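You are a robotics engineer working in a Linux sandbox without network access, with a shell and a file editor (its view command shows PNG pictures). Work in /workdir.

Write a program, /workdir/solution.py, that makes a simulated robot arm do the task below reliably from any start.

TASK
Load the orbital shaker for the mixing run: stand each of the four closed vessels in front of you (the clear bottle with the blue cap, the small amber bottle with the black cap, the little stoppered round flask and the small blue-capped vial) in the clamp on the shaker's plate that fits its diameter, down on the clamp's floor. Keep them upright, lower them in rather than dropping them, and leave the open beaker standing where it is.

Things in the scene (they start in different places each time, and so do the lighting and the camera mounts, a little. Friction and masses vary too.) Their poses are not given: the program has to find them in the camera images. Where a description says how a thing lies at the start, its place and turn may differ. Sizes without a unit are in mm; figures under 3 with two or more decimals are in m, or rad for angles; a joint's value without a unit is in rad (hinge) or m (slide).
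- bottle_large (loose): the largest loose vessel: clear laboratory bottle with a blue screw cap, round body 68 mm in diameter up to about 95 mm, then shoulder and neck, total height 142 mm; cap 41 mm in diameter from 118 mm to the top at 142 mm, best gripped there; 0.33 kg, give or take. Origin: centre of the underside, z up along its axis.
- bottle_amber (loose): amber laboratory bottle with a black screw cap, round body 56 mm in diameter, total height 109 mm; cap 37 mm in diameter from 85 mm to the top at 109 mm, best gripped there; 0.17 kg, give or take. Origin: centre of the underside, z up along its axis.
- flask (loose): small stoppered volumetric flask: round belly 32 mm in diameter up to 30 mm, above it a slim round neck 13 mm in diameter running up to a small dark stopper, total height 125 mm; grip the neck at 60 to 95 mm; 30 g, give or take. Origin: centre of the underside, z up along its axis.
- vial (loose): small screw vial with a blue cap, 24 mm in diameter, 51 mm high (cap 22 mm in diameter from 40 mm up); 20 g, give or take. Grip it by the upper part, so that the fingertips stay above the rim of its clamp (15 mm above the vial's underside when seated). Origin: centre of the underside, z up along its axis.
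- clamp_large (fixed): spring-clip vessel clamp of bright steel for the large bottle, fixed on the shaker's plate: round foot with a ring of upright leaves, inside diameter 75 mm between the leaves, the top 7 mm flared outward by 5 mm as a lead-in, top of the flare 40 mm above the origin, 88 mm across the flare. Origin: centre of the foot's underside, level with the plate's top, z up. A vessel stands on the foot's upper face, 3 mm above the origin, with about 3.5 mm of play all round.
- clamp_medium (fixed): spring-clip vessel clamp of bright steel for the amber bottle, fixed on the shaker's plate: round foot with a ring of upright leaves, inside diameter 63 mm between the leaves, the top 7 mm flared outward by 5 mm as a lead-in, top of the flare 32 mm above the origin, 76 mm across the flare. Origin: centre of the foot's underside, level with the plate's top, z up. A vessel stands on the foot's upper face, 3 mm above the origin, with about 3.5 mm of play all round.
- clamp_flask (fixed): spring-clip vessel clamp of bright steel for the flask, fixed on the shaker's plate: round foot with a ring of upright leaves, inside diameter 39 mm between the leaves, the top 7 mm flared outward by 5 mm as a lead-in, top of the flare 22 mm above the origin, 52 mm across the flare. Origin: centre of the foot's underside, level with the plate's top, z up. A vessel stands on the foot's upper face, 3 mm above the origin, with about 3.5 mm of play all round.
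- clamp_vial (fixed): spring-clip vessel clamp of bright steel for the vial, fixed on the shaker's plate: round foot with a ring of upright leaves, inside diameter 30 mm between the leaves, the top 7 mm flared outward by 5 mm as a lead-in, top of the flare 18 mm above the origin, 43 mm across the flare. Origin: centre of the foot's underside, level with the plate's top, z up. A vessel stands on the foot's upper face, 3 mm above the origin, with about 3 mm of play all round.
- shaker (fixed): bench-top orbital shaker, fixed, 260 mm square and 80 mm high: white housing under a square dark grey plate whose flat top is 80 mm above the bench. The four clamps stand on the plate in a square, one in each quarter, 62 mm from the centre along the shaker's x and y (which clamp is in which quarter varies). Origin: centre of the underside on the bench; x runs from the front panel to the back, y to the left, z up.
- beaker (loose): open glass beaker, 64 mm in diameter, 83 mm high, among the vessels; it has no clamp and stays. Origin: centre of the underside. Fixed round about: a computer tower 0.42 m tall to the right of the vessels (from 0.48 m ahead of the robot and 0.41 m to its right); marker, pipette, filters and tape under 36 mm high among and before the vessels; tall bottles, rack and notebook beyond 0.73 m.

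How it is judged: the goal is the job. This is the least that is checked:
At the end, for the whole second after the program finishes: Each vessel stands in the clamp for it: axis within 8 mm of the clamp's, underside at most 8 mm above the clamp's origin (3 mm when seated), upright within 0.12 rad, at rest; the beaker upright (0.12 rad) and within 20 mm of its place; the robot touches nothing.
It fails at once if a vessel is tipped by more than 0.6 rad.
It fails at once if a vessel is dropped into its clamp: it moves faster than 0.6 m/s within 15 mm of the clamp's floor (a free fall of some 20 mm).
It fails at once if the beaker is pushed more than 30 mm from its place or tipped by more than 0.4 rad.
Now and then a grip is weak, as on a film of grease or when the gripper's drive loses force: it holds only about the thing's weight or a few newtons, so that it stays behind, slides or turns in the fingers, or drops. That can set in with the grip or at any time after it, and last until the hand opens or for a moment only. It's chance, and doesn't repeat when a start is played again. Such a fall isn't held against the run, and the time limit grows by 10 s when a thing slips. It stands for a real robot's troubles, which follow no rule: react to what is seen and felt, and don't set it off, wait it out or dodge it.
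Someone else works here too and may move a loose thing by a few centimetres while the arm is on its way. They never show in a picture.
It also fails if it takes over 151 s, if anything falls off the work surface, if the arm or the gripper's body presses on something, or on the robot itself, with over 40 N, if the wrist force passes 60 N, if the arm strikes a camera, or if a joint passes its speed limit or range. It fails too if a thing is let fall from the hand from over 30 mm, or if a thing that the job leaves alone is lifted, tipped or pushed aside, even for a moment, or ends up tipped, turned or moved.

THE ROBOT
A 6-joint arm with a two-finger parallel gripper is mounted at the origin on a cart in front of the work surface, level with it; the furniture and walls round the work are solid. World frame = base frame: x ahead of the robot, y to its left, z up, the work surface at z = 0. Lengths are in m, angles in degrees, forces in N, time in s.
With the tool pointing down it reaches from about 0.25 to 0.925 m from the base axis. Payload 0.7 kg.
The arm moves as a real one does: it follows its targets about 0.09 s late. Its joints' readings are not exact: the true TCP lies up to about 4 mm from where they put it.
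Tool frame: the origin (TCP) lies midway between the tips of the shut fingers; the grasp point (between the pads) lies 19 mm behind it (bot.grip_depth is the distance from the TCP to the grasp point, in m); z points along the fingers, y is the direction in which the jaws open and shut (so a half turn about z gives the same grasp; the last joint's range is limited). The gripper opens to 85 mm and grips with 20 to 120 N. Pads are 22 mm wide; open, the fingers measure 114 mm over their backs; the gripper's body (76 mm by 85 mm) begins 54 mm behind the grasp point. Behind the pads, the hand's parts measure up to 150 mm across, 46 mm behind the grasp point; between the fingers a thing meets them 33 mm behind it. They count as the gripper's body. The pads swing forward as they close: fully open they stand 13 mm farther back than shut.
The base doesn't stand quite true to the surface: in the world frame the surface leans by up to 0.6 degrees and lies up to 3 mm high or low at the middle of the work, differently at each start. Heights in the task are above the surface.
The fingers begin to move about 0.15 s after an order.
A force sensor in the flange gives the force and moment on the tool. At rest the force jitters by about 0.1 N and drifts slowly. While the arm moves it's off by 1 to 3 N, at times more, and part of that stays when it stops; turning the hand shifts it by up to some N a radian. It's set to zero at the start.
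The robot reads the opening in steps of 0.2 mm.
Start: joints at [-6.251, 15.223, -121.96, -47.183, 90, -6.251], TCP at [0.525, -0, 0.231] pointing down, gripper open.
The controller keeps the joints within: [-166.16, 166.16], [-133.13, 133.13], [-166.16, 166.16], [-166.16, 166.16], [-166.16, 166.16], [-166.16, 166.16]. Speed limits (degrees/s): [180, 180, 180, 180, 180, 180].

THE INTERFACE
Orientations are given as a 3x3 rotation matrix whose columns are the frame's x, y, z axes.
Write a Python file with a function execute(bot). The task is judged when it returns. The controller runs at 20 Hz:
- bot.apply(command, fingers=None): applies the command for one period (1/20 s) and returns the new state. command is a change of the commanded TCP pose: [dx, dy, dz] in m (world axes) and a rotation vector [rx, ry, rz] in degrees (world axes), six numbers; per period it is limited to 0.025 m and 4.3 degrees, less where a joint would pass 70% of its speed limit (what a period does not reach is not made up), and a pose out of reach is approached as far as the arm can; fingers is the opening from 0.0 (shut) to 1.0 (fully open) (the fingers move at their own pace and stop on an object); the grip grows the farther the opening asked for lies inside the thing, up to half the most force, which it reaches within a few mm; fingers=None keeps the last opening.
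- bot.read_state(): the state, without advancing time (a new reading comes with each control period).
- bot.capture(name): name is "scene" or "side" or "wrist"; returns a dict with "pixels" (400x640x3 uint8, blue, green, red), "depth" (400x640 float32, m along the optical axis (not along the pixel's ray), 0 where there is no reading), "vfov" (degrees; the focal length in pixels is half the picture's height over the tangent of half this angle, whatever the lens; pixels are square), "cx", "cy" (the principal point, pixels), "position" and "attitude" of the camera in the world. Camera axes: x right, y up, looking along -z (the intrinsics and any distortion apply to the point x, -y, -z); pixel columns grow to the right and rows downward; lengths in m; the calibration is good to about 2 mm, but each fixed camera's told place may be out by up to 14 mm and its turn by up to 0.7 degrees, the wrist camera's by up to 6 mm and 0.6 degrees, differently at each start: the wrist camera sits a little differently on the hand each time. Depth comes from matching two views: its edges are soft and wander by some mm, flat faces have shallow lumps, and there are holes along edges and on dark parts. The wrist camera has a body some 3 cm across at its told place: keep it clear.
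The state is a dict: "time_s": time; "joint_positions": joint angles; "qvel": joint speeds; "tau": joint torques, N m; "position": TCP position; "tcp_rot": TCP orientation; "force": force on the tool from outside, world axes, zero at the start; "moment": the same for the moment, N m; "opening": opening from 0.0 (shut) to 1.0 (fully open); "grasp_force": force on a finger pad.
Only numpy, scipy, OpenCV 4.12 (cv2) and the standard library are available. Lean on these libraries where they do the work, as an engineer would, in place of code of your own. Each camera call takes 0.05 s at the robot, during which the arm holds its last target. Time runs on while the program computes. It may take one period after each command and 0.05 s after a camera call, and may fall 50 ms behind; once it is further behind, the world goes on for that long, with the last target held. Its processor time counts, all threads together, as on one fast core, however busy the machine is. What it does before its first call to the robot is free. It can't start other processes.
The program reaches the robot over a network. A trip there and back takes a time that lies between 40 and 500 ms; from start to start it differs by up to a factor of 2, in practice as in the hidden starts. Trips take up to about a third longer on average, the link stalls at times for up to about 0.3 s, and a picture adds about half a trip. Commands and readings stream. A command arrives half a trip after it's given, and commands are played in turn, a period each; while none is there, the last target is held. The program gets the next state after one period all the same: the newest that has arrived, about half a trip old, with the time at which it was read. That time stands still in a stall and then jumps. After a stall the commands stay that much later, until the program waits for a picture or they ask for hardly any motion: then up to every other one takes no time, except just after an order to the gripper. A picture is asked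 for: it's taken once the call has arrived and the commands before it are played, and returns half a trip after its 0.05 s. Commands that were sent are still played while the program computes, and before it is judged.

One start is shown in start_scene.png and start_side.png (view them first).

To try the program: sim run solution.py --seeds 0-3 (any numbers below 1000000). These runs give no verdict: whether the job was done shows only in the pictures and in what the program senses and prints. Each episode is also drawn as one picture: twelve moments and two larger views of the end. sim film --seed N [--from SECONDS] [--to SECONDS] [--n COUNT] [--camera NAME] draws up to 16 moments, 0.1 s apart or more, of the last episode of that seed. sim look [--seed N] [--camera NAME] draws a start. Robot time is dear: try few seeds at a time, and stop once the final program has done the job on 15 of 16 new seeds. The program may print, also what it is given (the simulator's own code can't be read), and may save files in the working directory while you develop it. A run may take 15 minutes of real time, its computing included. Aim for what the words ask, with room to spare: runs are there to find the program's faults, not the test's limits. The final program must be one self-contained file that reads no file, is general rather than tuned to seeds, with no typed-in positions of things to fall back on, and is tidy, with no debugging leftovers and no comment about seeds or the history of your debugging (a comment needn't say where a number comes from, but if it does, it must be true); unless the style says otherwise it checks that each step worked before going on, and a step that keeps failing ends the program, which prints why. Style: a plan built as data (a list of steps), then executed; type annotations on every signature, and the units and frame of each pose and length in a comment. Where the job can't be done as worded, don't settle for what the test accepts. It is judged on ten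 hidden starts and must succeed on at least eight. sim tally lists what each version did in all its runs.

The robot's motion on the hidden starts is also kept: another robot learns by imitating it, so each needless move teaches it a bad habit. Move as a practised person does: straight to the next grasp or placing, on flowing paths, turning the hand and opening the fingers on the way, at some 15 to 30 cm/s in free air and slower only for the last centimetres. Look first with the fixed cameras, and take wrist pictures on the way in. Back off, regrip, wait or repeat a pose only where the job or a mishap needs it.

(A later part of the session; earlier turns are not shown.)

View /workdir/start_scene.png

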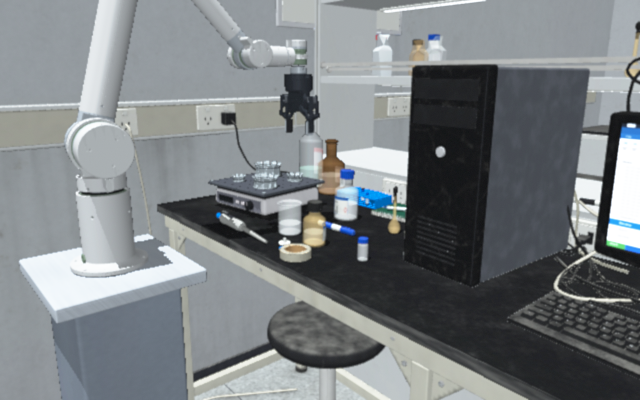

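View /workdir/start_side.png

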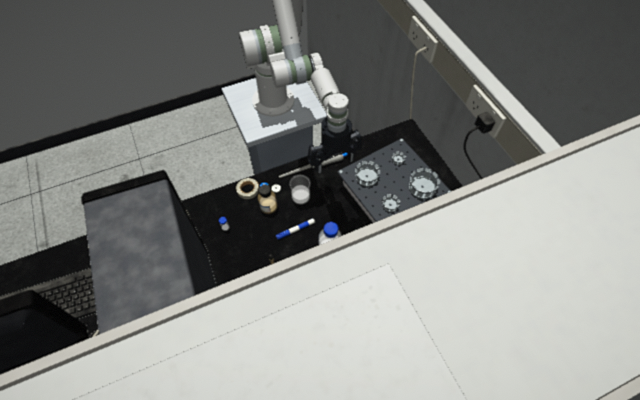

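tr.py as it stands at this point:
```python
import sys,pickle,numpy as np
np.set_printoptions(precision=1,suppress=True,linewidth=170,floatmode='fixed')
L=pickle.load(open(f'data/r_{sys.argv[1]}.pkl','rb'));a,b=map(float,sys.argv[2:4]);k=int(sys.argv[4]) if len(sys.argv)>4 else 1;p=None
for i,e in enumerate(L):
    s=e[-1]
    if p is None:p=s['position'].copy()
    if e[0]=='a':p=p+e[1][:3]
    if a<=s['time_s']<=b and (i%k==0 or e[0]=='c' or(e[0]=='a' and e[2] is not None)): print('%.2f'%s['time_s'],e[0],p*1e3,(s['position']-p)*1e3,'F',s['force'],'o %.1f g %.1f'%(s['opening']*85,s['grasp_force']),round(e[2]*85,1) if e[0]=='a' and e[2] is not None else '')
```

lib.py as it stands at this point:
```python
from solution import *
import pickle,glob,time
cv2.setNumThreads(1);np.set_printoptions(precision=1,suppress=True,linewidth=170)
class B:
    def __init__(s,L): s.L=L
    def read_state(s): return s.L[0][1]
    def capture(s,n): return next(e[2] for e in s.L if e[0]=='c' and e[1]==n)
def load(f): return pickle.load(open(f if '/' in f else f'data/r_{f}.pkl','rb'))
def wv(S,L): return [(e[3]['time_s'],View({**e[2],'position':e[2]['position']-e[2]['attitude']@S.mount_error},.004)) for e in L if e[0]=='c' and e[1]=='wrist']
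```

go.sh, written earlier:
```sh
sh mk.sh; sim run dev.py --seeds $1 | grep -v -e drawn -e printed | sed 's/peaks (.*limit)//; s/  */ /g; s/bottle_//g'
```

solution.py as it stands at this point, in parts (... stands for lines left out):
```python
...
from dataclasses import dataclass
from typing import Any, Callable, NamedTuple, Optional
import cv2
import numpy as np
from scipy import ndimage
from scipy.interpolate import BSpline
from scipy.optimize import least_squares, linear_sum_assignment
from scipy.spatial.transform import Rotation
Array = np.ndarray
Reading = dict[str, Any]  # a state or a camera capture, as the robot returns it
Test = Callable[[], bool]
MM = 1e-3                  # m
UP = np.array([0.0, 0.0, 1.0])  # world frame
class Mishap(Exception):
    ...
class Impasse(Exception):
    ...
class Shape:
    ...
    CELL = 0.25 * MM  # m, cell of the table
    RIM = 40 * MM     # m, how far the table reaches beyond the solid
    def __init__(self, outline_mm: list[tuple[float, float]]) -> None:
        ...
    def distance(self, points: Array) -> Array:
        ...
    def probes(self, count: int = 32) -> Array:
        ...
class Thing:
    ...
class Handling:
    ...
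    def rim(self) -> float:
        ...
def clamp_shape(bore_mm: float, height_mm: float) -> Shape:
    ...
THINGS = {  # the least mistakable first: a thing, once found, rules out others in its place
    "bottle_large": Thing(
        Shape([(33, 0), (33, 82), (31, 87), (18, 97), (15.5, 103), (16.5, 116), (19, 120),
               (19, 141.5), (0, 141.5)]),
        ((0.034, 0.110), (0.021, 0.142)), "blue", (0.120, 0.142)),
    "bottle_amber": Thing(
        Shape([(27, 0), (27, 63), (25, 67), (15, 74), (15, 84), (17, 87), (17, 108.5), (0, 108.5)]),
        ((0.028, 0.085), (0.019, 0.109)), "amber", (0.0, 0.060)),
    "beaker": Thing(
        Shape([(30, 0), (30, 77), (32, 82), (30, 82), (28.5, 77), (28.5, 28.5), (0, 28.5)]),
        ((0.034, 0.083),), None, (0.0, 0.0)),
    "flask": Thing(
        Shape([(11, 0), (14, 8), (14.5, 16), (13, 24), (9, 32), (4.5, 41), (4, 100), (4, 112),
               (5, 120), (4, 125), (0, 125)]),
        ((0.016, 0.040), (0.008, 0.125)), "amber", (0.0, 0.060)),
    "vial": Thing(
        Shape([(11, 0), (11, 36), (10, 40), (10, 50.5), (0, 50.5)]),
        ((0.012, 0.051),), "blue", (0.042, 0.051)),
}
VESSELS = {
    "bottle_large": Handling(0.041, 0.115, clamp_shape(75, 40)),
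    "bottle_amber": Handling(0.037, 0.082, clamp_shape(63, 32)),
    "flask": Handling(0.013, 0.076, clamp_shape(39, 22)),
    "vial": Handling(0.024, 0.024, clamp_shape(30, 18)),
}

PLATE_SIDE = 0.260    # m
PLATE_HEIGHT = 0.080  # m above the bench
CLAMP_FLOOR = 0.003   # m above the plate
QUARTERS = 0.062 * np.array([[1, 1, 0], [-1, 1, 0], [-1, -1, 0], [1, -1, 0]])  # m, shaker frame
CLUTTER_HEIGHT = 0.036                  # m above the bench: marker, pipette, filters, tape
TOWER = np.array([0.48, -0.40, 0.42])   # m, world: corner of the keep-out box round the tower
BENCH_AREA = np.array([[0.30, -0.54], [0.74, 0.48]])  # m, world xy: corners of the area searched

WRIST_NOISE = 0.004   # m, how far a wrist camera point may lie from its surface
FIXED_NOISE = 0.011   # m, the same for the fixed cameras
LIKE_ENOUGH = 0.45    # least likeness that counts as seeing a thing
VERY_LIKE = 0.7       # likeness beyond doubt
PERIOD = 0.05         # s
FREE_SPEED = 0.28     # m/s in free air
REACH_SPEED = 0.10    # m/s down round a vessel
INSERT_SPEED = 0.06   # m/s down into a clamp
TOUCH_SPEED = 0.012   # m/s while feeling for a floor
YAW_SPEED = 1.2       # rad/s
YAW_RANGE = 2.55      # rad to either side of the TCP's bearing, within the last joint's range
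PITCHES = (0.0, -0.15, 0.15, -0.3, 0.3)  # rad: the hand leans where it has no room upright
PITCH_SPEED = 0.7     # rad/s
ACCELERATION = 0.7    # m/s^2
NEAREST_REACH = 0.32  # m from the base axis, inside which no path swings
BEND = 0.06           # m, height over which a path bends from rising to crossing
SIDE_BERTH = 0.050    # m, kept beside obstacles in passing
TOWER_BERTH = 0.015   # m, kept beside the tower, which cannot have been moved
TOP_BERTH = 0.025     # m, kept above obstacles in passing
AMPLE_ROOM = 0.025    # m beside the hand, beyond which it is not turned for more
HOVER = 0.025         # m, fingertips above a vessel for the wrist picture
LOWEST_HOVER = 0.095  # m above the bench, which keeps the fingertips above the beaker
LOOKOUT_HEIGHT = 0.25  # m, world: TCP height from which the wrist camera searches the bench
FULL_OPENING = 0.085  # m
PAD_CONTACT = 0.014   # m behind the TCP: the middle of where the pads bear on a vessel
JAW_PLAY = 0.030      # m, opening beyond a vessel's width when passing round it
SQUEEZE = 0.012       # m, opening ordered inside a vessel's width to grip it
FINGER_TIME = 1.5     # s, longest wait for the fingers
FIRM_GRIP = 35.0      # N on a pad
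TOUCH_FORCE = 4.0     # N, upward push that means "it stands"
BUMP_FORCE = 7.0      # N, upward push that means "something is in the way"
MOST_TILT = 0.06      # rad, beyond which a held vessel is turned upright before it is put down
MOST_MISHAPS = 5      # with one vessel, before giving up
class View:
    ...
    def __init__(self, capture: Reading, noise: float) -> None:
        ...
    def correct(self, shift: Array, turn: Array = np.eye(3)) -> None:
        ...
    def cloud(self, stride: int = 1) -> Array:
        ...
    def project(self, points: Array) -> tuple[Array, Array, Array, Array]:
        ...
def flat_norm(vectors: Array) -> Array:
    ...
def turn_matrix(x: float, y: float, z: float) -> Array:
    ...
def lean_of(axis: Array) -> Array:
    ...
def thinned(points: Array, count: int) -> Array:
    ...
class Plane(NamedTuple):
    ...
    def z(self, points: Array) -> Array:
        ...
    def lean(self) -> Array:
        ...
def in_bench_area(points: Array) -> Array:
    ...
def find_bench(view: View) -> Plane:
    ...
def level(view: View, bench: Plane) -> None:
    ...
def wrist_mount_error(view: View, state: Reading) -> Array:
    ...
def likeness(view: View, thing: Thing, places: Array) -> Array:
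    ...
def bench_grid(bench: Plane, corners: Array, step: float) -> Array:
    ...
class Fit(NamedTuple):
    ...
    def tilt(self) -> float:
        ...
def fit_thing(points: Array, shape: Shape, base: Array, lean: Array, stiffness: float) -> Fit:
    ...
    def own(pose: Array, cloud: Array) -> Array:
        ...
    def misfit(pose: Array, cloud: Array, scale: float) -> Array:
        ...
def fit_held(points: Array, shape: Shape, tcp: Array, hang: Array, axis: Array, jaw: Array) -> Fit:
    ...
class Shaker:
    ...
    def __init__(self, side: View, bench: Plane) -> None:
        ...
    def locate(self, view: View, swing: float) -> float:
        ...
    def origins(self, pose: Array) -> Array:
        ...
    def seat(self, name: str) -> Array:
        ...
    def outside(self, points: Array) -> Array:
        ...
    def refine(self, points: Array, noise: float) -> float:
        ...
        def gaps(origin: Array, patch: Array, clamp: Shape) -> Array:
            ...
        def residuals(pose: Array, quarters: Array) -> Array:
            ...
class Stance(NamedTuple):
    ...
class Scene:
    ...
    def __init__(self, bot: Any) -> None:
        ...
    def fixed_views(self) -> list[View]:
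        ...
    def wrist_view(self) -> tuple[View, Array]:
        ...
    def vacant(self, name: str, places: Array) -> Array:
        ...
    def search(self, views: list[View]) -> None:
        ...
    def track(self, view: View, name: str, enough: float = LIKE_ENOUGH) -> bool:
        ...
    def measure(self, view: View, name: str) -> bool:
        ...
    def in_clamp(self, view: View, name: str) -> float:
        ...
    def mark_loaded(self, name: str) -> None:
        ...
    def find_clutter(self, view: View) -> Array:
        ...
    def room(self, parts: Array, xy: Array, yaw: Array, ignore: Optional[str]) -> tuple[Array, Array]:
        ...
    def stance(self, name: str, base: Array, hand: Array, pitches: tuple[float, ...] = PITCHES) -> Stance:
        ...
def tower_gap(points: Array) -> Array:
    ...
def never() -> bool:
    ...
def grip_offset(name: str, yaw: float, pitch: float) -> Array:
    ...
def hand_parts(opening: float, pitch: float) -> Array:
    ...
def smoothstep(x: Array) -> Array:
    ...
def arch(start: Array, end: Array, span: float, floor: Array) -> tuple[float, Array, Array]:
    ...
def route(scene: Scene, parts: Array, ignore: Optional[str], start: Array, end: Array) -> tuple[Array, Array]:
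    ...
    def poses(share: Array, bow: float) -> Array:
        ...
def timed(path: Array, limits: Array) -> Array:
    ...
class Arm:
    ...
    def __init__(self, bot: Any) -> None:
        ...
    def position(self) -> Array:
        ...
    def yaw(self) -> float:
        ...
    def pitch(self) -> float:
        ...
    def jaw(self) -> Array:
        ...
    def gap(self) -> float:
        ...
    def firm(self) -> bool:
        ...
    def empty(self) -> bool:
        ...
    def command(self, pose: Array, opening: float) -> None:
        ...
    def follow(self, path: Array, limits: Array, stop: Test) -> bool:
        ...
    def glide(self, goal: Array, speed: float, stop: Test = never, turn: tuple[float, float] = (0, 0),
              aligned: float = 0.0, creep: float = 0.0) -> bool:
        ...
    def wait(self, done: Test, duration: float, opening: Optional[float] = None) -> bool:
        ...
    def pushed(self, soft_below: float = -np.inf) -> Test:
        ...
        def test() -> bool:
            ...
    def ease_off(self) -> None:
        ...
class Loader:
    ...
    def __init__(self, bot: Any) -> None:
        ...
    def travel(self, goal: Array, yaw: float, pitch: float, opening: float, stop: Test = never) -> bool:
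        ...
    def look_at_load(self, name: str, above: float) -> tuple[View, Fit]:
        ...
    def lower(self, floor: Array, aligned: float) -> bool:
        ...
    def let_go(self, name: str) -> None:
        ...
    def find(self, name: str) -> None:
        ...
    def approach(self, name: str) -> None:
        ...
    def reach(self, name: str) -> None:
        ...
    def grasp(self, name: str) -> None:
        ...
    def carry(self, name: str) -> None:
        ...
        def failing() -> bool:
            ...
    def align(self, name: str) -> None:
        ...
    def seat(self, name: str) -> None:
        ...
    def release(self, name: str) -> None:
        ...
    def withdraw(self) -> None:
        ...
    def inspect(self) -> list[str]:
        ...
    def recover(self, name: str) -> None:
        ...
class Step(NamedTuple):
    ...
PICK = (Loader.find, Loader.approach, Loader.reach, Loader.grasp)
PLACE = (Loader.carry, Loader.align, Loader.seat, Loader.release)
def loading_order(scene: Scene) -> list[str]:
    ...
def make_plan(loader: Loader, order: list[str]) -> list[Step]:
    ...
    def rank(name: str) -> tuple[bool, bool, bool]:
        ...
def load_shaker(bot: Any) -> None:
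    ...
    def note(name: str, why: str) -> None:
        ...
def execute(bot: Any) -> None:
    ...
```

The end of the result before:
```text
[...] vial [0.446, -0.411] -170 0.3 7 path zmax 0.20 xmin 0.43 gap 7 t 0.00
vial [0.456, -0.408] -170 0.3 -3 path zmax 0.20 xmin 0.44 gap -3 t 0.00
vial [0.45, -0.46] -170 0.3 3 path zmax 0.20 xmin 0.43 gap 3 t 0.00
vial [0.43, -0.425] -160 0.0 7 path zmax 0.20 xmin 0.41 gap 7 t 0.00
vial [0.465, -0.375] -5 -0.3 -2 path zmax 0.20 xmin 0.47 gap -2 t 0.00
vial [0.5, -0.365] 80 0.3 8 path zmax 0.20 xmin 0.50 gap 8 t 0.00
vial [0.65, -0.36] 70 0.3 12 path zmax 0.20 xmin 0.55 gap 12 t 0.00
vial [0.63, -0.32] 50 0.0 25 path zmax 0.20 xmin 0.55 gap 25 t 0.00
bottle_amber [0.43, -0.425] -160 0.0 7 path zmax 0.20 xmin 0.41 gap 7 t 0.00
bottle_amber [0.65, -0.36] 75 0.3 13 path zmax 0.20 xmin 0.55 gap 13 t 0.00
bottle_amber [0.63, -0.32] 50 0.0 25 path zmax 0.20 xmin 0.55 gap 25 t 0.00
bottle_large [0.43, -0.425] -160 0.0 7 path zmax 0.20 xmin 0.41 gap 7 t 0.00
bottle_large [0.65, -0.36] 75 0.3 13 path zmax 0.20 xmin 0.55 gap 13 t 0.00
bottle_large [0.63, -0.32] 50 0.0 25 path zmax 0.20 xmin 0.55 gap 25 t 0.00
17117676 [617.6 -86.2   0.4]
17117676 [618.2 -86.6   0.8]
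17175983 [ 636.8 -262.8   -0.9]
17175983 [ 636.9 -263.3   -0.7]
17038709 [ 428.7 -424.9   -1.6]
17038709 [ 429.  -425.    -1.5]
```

```bash
cd /workdir; sed -i 's/\[0.48, -0.40, 0.42\])   #/[0.485, -0.40, 0.42])  #/' solution.py; sh go.sh 21,23,26-31
```

```text
seed 21: ran (34.25 s, 0.55 s of it while the program computed)
 : {'wrist_N': 11.27, 'joint_speed': 0.31}
 {'large': [436, -68], 'amber': [464, -352], 'eaker': [668, -56], 'flask': [608, -184], 'vial': [500, -20]}
 1.7 large [437. -68. 1.] [ 1. -0. -0.] 0 0.0 room 166 0 0.0 like 0.85 agree 0.92 held [ -0.7 -0.8 -115.6] [0.02 0.01] 4251 seat [ 2.2 -0.3 1.3] touch True [ 0.7 0.5 -0.1]
 9.7 flask [ 608. -184. 0.] [-0. 0. -0.] 0 0.0 room 89 0 0.0 like 0.92 agree 0.96 held [ 0.2 -0.6 -75.4] [0.01 0.01] 1028 seat [-0.3 -0.2 -0.4] touch True [1.1 0.1 0.2]
 16.7 vial [501. -20. 1.] [ 5. -0. 1.] 0 0.0 room 49 0 0.0 like 0.97 agree 0.91 held [ 1.4 -0.3 -22.9] [0.01 0.01] 1167 seat [0.9 0.3 0.8] touch True [1. 0.2 0.2]
 25.9 amber [ 462. -351. 2.] [-2. 1. -2.] -10 0.0 room 10 -10 0.0 like 0.76 agree 0.95 held [ -0.2 -0.6 -82. ] [0.01 0.01] 3416 seat [-1.3 -0.2 -1. ] touch True [1.3 0.2 0.2]
 {'large': [0.91, 0.93, 0.62], 'amber': [0.96, 0.9, 0.76], 'flask': [0.06, 0.66, 0.09], 'vial': [0.19, 0.89, 0.58]}
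 All four vessels stand in their clamps.
 data/r_18103355.pkl
seed 23: ran (36.74 s, 0.51 s of it while the program computed)
 : {'wrist_N': 14.16, 'joint_speed': 0.3}; upsets: ['large was moved 27 mm at 1.3 s']
 {'large': [612, -88], 'amber': [468, -156], 'eaker': [584, 4], 'flask': [456, -408], 'vial': [424, -92]}
 1.8 large [635. -71. 1.] [23. 17. 1.] 0 0.0 room 256 0 0.0 like 0.91 agree 0.91 held [ 0.4 -1.9 -115. ] [0. 0.01] 4812 seat [ 0.8 -0.6 0.5] touch True [1.6 0.6 0.5]
 10.7 vial [423. -89. 2.] [-1. 3. 0.] -80 0.0 room 15 -80 0.0 like 0.94 agree 0.98 held [ 0.2 -0.6 -24. ] [0. 0.01] 1192 seat [1.8 0.5 1.2] touch True [1.5 0.3 0.5]
 18.7 amber [ 468. -155. 2.] [ 0. -3. -0.] -50 0.0 room 114 -50 0.0 like 0.97 agree 0.97 held [ 0.4 -0.5 -81.8] [0. 0.01] 3694 seat [-0.9 -0.1 -0.3] touch True [ 1. 0.1 -0. ]
 27.4 flask [ 447. -411. 3.] [-9. -3. -1.] -170 0.3 room 11 -170 0.3 like 0.75 agree 0.97 held [ 3. -3.2 -75.6] [-0. -0.] 1348 seat [-0.5 0. -0.8] touch True [ 0.6 0.1 -0.5]
 {'large': [0.55, 0.9, 0.68], 'amber': [0.39, 0.92, 0.74], 'flask': [0.91, 0.53, -0.01], 'vial': [0.97, 0.93, 0.62]}
 All four vessels stand in their clamps.
 data/r_18107584.pkl
seed 26: ran (33.34 s, 0.53 s of it while the program computed)
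 : {'wrist_N': 16.41, 'joint_speed': 0.35}
 {'large': [452, -80], 'amber': [620, -136], 'eaker': [624, -236], 'flask': [488, 28], 'vial': [476, -196]}
 2.2 amber [ 622. -135. -4.] [2. 1. 2.] -35 0.0 room 26 -40 0.0 like 0.88 agree 0.97 held [ 0.3 0. -82.1] [ 0.01 -0.01] 3453 seat [ 0.7 -0.4 -1.5] touch True [0.8 0.6 0.1]
 10.6 vial [ 480. -197. -2.] [-0. -1. 2.] -40 0.0 room 30 -40 0.0 like 0.95 agree 0.98 held [ 1.1 -0.9 -23.1] [ 0.01 -0. ] 1177 seat [ 1. -0.3 1.7] touch True [1.1 0.1 0.3]
 17.6 large [452. -82. -3.] [-0. -2. 0.] -40 0.0 room 58 -40 0.0 like 0.93 agree 0.91 held [ 0.9 0.6 -115.4] [ 0. -0.] 4746 seat [-0.8 1. -1. ] touch True [1.1 0.1 0.1]
 24.6 flask [489. 27. -4.] [ 1. -1. 0.] -80 0.0 room 27 -80 0.0 like 0.91 agree 0.90 held [ 0.3 -0.5 -75.5] [0.01 0. ] 1051 seat [ 0.2 -0.3 -0.4] touch True [1.8 0.5 0.3]
 {'large': [0.38, 0.89, 0.67], 'amber': [0.37, 0.87, 0.78], 'flask': [0.95, 0.67, 0.02], 'vial': [0.95, 0.92, 0.44]}
 All four vessels stand in their clamps.
 data/r_18119391.pkl
seed 27: ran (33.24 s, 0.5 s of it while the program computed)
 : {'wrist_N': 15.81, 'joint_speed': 0.34}; upsets: ['large was moved 32 mm at 1.3 s']
 {'large': [444, -204], 'amber': [444, -108], 'eaker': [448, -4], 'flask': [600, -316], 'vial': [684, -84]}
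 2.0 large [ 416. -184. -1.] [-28. 20. -1.] 0 0.0 room 157 0 0.0 like 0.90 agree 0.90 held [ 0.5 -1.1 -115.1] [-0.01 0. ] 4481 seat [2.2 0.3 1.4] touch True [1.1 0.4 0.2]
 10.6 vial [683. -83. 2.] [-1. 1. -0.] 0 0.0 room 87 0 0.0 like 0.96 agree 0.98 held [ 0. -0. -23.4] [-0.01 -0. ] 1101 seat [0.6 0.1 0.2] touch True [1.6 0.4 5.8]
 18.6 flask [ 610. -312. -0.] [10. 4. -2.] 45 0.0 room 30 45 0.0 like 0.75 agree 0.97 held [ 0.2 -0.5 -75.4] [-0.01 -0. ] 926 seat [-0.6 0.5 -0.3] touch True [0.6 0. 0.1]
 25.9 amber [ 444. -106. 1.] [-0. 2. -0.] 45 0.0 room 34 45 0.0 like 0.89 agree 0.93 held [ 0.6 0.3 -82.6] [-0.01 -0.01] 3333 seat [ 0.5 -0.4 -0.5] touch True [0.9 0.4 0. ]
 {'large': [0.39, 0.17, 0.79], 'amber': [0.87, 0.75, 0.69], 'flask': [0.03, 0.48, 0.14], 'vial': [0.95, 0.95, 0.41]}
 All four vessels stand in their clamps.
 data/r_18110238.pkl
seed 28: ran (34.43 s, 0.53 s of it while the program computed)
 : {'wrist_N': 12.14, 'joint_speed': 0.31}
 {'large': [668, -200], 'amber': [400, -344], 'eaker': [688, -36], 'flask': [464, -56], 'vial': [464, 28]}
 2.1 vial [464. 28. 2.] [-0. -0. 1.] 40 0.0 room 25 40 0.0 like 0.95 agree 0.97 held [ 0.1 -0.2 -23.8] [-0.01 0. ] 1099 seat [1. 1.2 0.7] touch True [1. 0.4 0.4]
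 9.3 flask [466. -56. 2.] [ 2. -0. 0.] 40 0.0 room 147 40 0.0 like 0.84 agree 0.95 held [ -0.2 -0.7 -75.4] [-0.01 -0. ] 1004 seat [ 1.3 -0.4 -0.8] touch True [1. 0.5 0.1]
 18.0 amber [ 402. -340. 1.] [ 2. 4. -0.] 30 0.0 room 37 30 0.0 like 0.84 agree 0.95 held [ 0.1 -0.3 -82.2] [-0.02 -0. ] 3154 seat [-1.1 0.3 1. ] touch True [ 0.6 0.1 -0.3]
 26.2 large [ 678. -196. 2.] [10. 4. -2.] 30 0.0 room 138 30 0.0 like 0.90 agree 0.91 held [ -0.1 0.1 -115.4] [-0.02 -0.01] 4406 seat [ 0.9 -0.3 -0.6] touch True [ 1.1 0.1 -0.7]
 {'large': [0.96, 0.86, 0.65], 'amber': [0.21, 0.72, 0.68], 'flask': [0.91, 0.54, 0.11], 'vial': [0.95, 0.94, 0.5]}
 All four vessels stand in their clamps.
 data/r_18149132.pkl
seed 29: ran (41.77 s, 0.55 s of it while the program computed)
 : {'wrist_N': 19.08, 'joint_speed': 0.28}
 {'large': [456, -240], 'eaker': [456, -8], 'flask': [440, -352], 'vial': [668, 60]}
 2.6 flask [ 452. -346. 3.] [12. 6. 1.] 0 0.0 room 13 -5 0.0 like 0.95 agree 0.95 held [ -0.2 0.2 -78.7] [0. 0.] 969 seat [ 3.7 1.2 -1.2] touch True [ 1.1 0.6 -0. ]
 12.4 large [ 453. -240. 2.] [1. 0. 1.] -5 0.0 room 93 -5 0.0 like 0.93 agree 0.94 held [ 0.3 -1. -115.4] [-0.01 0.01] 4870 seat [ 0.6 -1.3 0.2] touch True [ 0.9 0.7 -0.6]
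 20.6 vial [671. 56. -1.] [ 3. -4. -0.] -20 0.0 room 32 -20 0.0 like 0.97 touch False [ 1. -0.4 -2.3]
 24.5 s, vial: carry: the grip faded, so it was put back
 25.2 vial [672. 56. -1.] [ 1. -0. 0.] -20 0.0 room 33 -20 0.0 like 0.98 agree 0.97 held [ 0.2 -0.2 -23.9] [0. 0.01] 1190 seat [-1.8 -0.7 0.6] touch True [ 1.2 0.1 -0.1]
 33.5 amber [ 650. -304. 2.] [ 2. -4. 1.] 0 0.0 room 23 0 0.0 like 0.78 agree 0.94 held [ -0.2 0.6 -82.2] [0. 0.] 3479 seat [-1.3 1.2 -0.3] touch True [ 0.8 0.1 -0.2]
 {'large': [0.13, 0.84, 0.67], 'amber': [0.94, 0.91, 0.73], 'flask': [0.9, 0.47, 0.16], 'vial': [0.65, 0.93, 0.55]}
 All four vessels stand in their clamps.
 data/r_18184311.pkl
seed 30: ran (34.43 s, 0.43 s of it while the program computed)
 : {'wrist_N': 13.34, 'joint_speed': 0.35}
 {'large': [412, -312], 'amber': [668, -180], 'eaker': [464, -136], 'flask': [600, -148], 'vial': [472, -36]}
 2.1 vial [471. -37. -2.] [-1. -1. 2.] 45 0.0 room 26 45 0.0 like 0.93 agree 0.98 held [ -0.4 -0.3 -23.5] [-0.01 -0. ] 1050 seat [ 1.1 -0.2 -1.8] touch True [0.9 0.2 0.1]
 9.9 amber [ 674. -177. -1.] [6. 3. 1.] 20 0.0 room 38 20 0.0 like 0.74 agree 0.93 held [ -0.9 0.7 -82.2] [-0.01 -0.01] 3314 seat [-0.6 0.3 -0.1] touch True [1. 0.3 0.6]
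 18.6 large [ 412. -309. -2.] [-0. 3. 3.] 20 0.0 room 49 20 0.0 like 0.91 agree 0.93 held [ -0.1 -0.7 -115.4] [-0.01 0. ] 4380 seat [-0.1 -0.5 0.5] touch True [0.9 0. 0. ]
 26.7 flask [ 599. -149. -2.] [3. 3. 1.] 20 0.0 room 79 20 0.0 like 0.60 agree 0.97 held [ -0.6 0.1 -74.8] [-0.01 -0.01] 931 seat [-0.5 0.3 0.8] touch True [0.9 0. 0.4]
 {'large': [0.49, 0.85, 0.74], 'amber': [0.9, 0.9, 0.69], 'flask': [0.93, 0.55, 0.13], 'vial': [0.0, 0.92, 0.48]}
 All four vessels stand in their clamps.
 data/r_18166207.pkl
seed 31: ran (35.07 s, 0.48 s of it while the program computed)
 : {'wrist_N': 14.34, 'joint_speed': 0.34}; upsets: ['large was moved 18 mm at 1.3 s']
 {'large': [448, -8], 'amber': [440, -316], 'eaker': [644, -24], 'vial': [444, -92]}
 1.6 large [449. 10. -1.] [ 1. 18. -1.] 0 0.0 room 137 0 0.0 like 0.94 agree 0.93 held [ 0.1 0.5 -114.9] [-0. 0.] 4474 seat [0.4 0.1 2.2] touch True [ 1.1 0.5 -0.2]
 9.8 amber [ 439. -311. -2.] [-1. 5. -3.] 0 0.0 room 37 0 0.0 like 0.90 agree 0.95 held [ -0.5 0. -82.2] [-0. 0.] 3263 seat [-1.2 -0.3 -0.8] touch True [ 1.1 0.8 -0.3]
 17.8 vial [443. -89. -0.] [-1. 3. -0.] 0 0.0 room 90 0 0.0 like 0.94 agree 0.97 held [ 0.8 -0.2 -23.8] [-0. 0.] 1110 seat [ 0.3 -0.5 -0.1] touch True [0.6 0.4 0.2]
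 26.1 flask [ 674. -248. 1.] [ 2. -0. -1.] 0 0.0 room 79 0 0.0 like 0.95 agree 0.94 held [ 0.4 -0.5 -75.3] [-0.01 0. ] 1002 seat [0.2 0.3 0.6] touch True [1.2 0.3 0.1]
 {'large': [0.2, 0.9, 0.68], 'amber': [0.34, 0.85, 0.6], 'flask': [0.92, 0.37, 0.11], 'vial': [0.96, 0.93, 0.59]}
 All four vessels stand in their clamps.
 data/r_18166560.pkl
8 run
```

```bash
cd /workdir; python3 tr.py 18110238 14.4 16; cat > ev.py <<'E'
from lib import *
import sys
# independent look at each loaded vessel: free-lean fit against a clamp fit from the same picture
for f in sys.argv[1:]:
    L=load(f);S=Scene(B(L));W=wv(S,L);res={}
    for t,w in W[1:]:
        tcp=w.position+w.attitude@S.tcp_offset
        if S.shaker.outside(tcp)>0: continue
        P=w.cloud(2);Q=P[flat_norm(P-tcp)>.036] if t!=W[-1][0] else P
        here=[n for n in VESSELS if S.in_clamp(w,n)>.3 and (t==W[-1][0] or flat_norm(S.shaker.seat(n)-tcp)>.05)]
        for n in here: Q=Q[THINGS[n].shape.distance(Q-S.shaker.seat(n))>.003]
        S.shaker.refine(Q,.004)
        for n in here:
            s=S.shaker.seat(n);k=S.in_clamp(w,n);F=fit_thing(P[P[:,2]>s[2]+VESSELS[n].clamp.height],THINGS[n].shape,s,S.bench.lean(),.5)
            if k>.7 and k>res.get(n,(0,))[0]: res[n]=(k,'%s d%.1f z%.1f t%.2f'%(n[-5:],flat_norm(F.base-s)*1e3,(F.base-s)[2]*1e3,F.tilt))
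    print(f,' | '.join(v[1] for v in res.values()))
E
python3 ev.py data/r_181*; cat > mv.py <<'E'
import sys,pickle,numpy as np,cv2
R=[]
for f in sys.argv[1:]:
    L=[e[-1] for e in pickle.load(open(f'data/r_{f}.pkl','rb'))];t,i=np.unique([s['time_s'] for s in L],return_index=True);P=np.array([s['position'] for s in L])[i]
    im=np.full((330,1600,3),255,'u1');v=np.linalg.norm(np.gradient(P,t,axis=0),axis=1)
    cv2.polylines(im,[np.c_[350-P[:,1]*900,320-P[:,2]*900].astype('i4')],False,(200,0,0));cv2.polylines(im,[np.c_[780+t*22,320-v*900].astype('i4')],False,(0,0,200));R.append(im)
cv2.imwrite('pics/m.png',np.vstack(R))
E
python3 mv.py 18107584 18110238 18149132
```

View /workdir/pics/m.png

```text
14.44 a [613.9 263.3 143.4] [ 0.2 -3.6  9.7] F [-0.5  0.5  1.0] o 20.9 g 60.9 
14.57 c [613.9 263.3 143.4] [ 1.1 -1.4  1.6] F [-0.1  0.9 -0.6] o 21.1 g 48.1 
14.57 r [613.9 263.3 143.4] [ 1.1 -1.4  1.6] F [-0.1  0.9 -0.6] o 21.1 g 48.1 
14.62 a [613.9 263.3 142.5] [ 1.3 -1.3  1.9] F [ 0.4  0.7 -0.1] o 22.8 g 6.5 
14.68 a [613.9 263.3 140.1] [ 1.4 -1.2  4.4] F [0.2 0.5 0.7] o 23.0 g 1.3 
14.72 a [614.1 263.4 137.2] [ 1.5 -0.9  7.4] F [0.1 0.7 1.0] o 21.8 g 16.6 
14.78 a [614.2 263.4 134.4] [ 1.8 -0.5  9.7] F [-0.2  1.1  1.1] o 20.4 g 61.0 
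14.82 a [614.4 263.4 131.5] [ 2.0 -0.3 10.7] F [-0.6  0.5  1.4] o 20.4 g 61.0 
14.88 a [614.5 263.5 128.6] [ 1.5 -0.2 10.3] F [-1.4  1.0  0.7] o 20.4 g 61.0 
14.93 a [614.6 263.5 125.7] [ 1.1 -0.2  9.5] F [-0.5  0.4 -0.7] o 20.4 g 61.0 
14.97 a [614.6 263.5 122.8] [ 0.8 -0.2  9.0] F [-0.5 -0.0  0.1] o 20.4 g 61.0 
15.03 a [614.6 263.5 119.9] [ 0.7 -0.1  8.9] F [ 0.0 -0.2  0.4] o 20.4 g 61.0 
15.07 a [614.6 263.5 117.0] [ 0.7 -0.1  8.8] F [-1.0  0.1  0.3] o 20.4 g 61.0 
15.12 a [614.6 263.5 114.1] [ 0.6 -0.1  8.7] F [-1.1  0.3 -0.1] o 20.4 g 61.0 
15.18 a [614.6 263.5 112.2] [ 0.5 -0.0  7.6] F [-0.8 -0.1  1.1] o 20.4 g 61.0 
15.22 a [614.6 263.5 111.6] [ 0.4 -0.0  5.3] F [-0.2  0.4  0.3] o 20.4 g 61.0 
15.28 a [614.6 263.5 111.0] [1.6 0.4 4.9] F [-1.9  0.1 16.4] o 20.4 g 62.8 
15.32 a [614.6 263.5 115.8] [ 2.6  0.7 -0.0] F [-2.7 -0.8 16.3] o 20.4 g 62.8 
15.47 c [614.6 263.5 115.8] [ 2.6  0.7 -0.0] F [ 0.9  0.1 10.8] o 20.4 g 62.3 
15.52 a [614.6 263.5 115.8] [ 2.4  0.6 -0.0] F [ 0.6  0.6 11.9] o 20.4 g 62.3 54.0
15.57 a [614.6 263.5 115.8] [ 2.4  0.6 -0.0] F [ 0.2  0.7 12.4] o 20.4 g 62.4 
15.62 a [614.6 263.5 115.8] [ 2.4  0.6 -0.0] F [ 0.5  0.7 12.5] o 20.4 g 62.4 
15.67 a [614.6 263.5 115.8] [ 2.4  0.6 -0.0] F [ 0.8  0.6 12.5] o 20.4 g 62.4 
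15.72 a [614.6 263.5 115.8] [ 1.2  0.2 -1.2] F [ 0.9 -0.0 -0.7] o 26.3 g 0.0 
15.77 a [614.6 263.5 115.8] [ 0.5  0.0 -1.7] F [-0.4  0.0 -0.1] o 33.6 g 0.0 
15.82 a [614.6 263.5 116.8] [ 0.4 -0.0 -2.8] F [-0.1  0.6  0.1] o 41.1 g 0.0 
15.87 a [614.6 263.5 119.3] [ 0.3 -0.1 -5.4] F [-0.3  0.7 -0.0] o 48.4 g 0.0 
15.92 a [614.6 263.5 123.7] [-0.1 -0.2 -9.9] F [-0.9  0.7 -0.5] o 53.8 g 0.0 
15.97 a [614.6 263.5 129.7] [ -0.7  -0.4 -15.5] F [-1.2  0.8 -0.3] o 54.0 g 0.0 
data/r_18103355.pkl large d0.9 z-0.1 t0.02 | amber d1.0 z-0.1 t0.02
data/r_18107584.pkl vial d2.7 z0.7 t0.01 | flask d0.7 z0.3 t0.01
data/r_18110238.pkl large d0.5 z-0.1 t0.01 | vial d1.9 z0.5 t0.01 | amber d2.0 z-0.0 t0.01
data/r_18119391.pkl vial d2.3 z0.3 t0.01 | flask d3.4 z0.5 t0.01
data/r_18149132.pkl vial d0.9 z0.3 t0.01 | flask d2.5 z0.1 t0.01 | large d2.3 z-0.6 t0.01
data/r_18166207.pkl vial d2.5 z0.3 t0.01 | amber d0.3 z0.1 t0.01 | flask d1.9 z0.1 t0.01
data/r_18166560.pkl large d1.2 z-0.4 t0.00 | vial d0.2 z0.0 t0.01 | flask d1.2 z0.0 t0.01
data/r_18184311.pkl flask d2.9 z-0.4 t0.00 | vial d1.0 z-0.1 t0.01 | amber d1.5 z-0.5 t0.01
```

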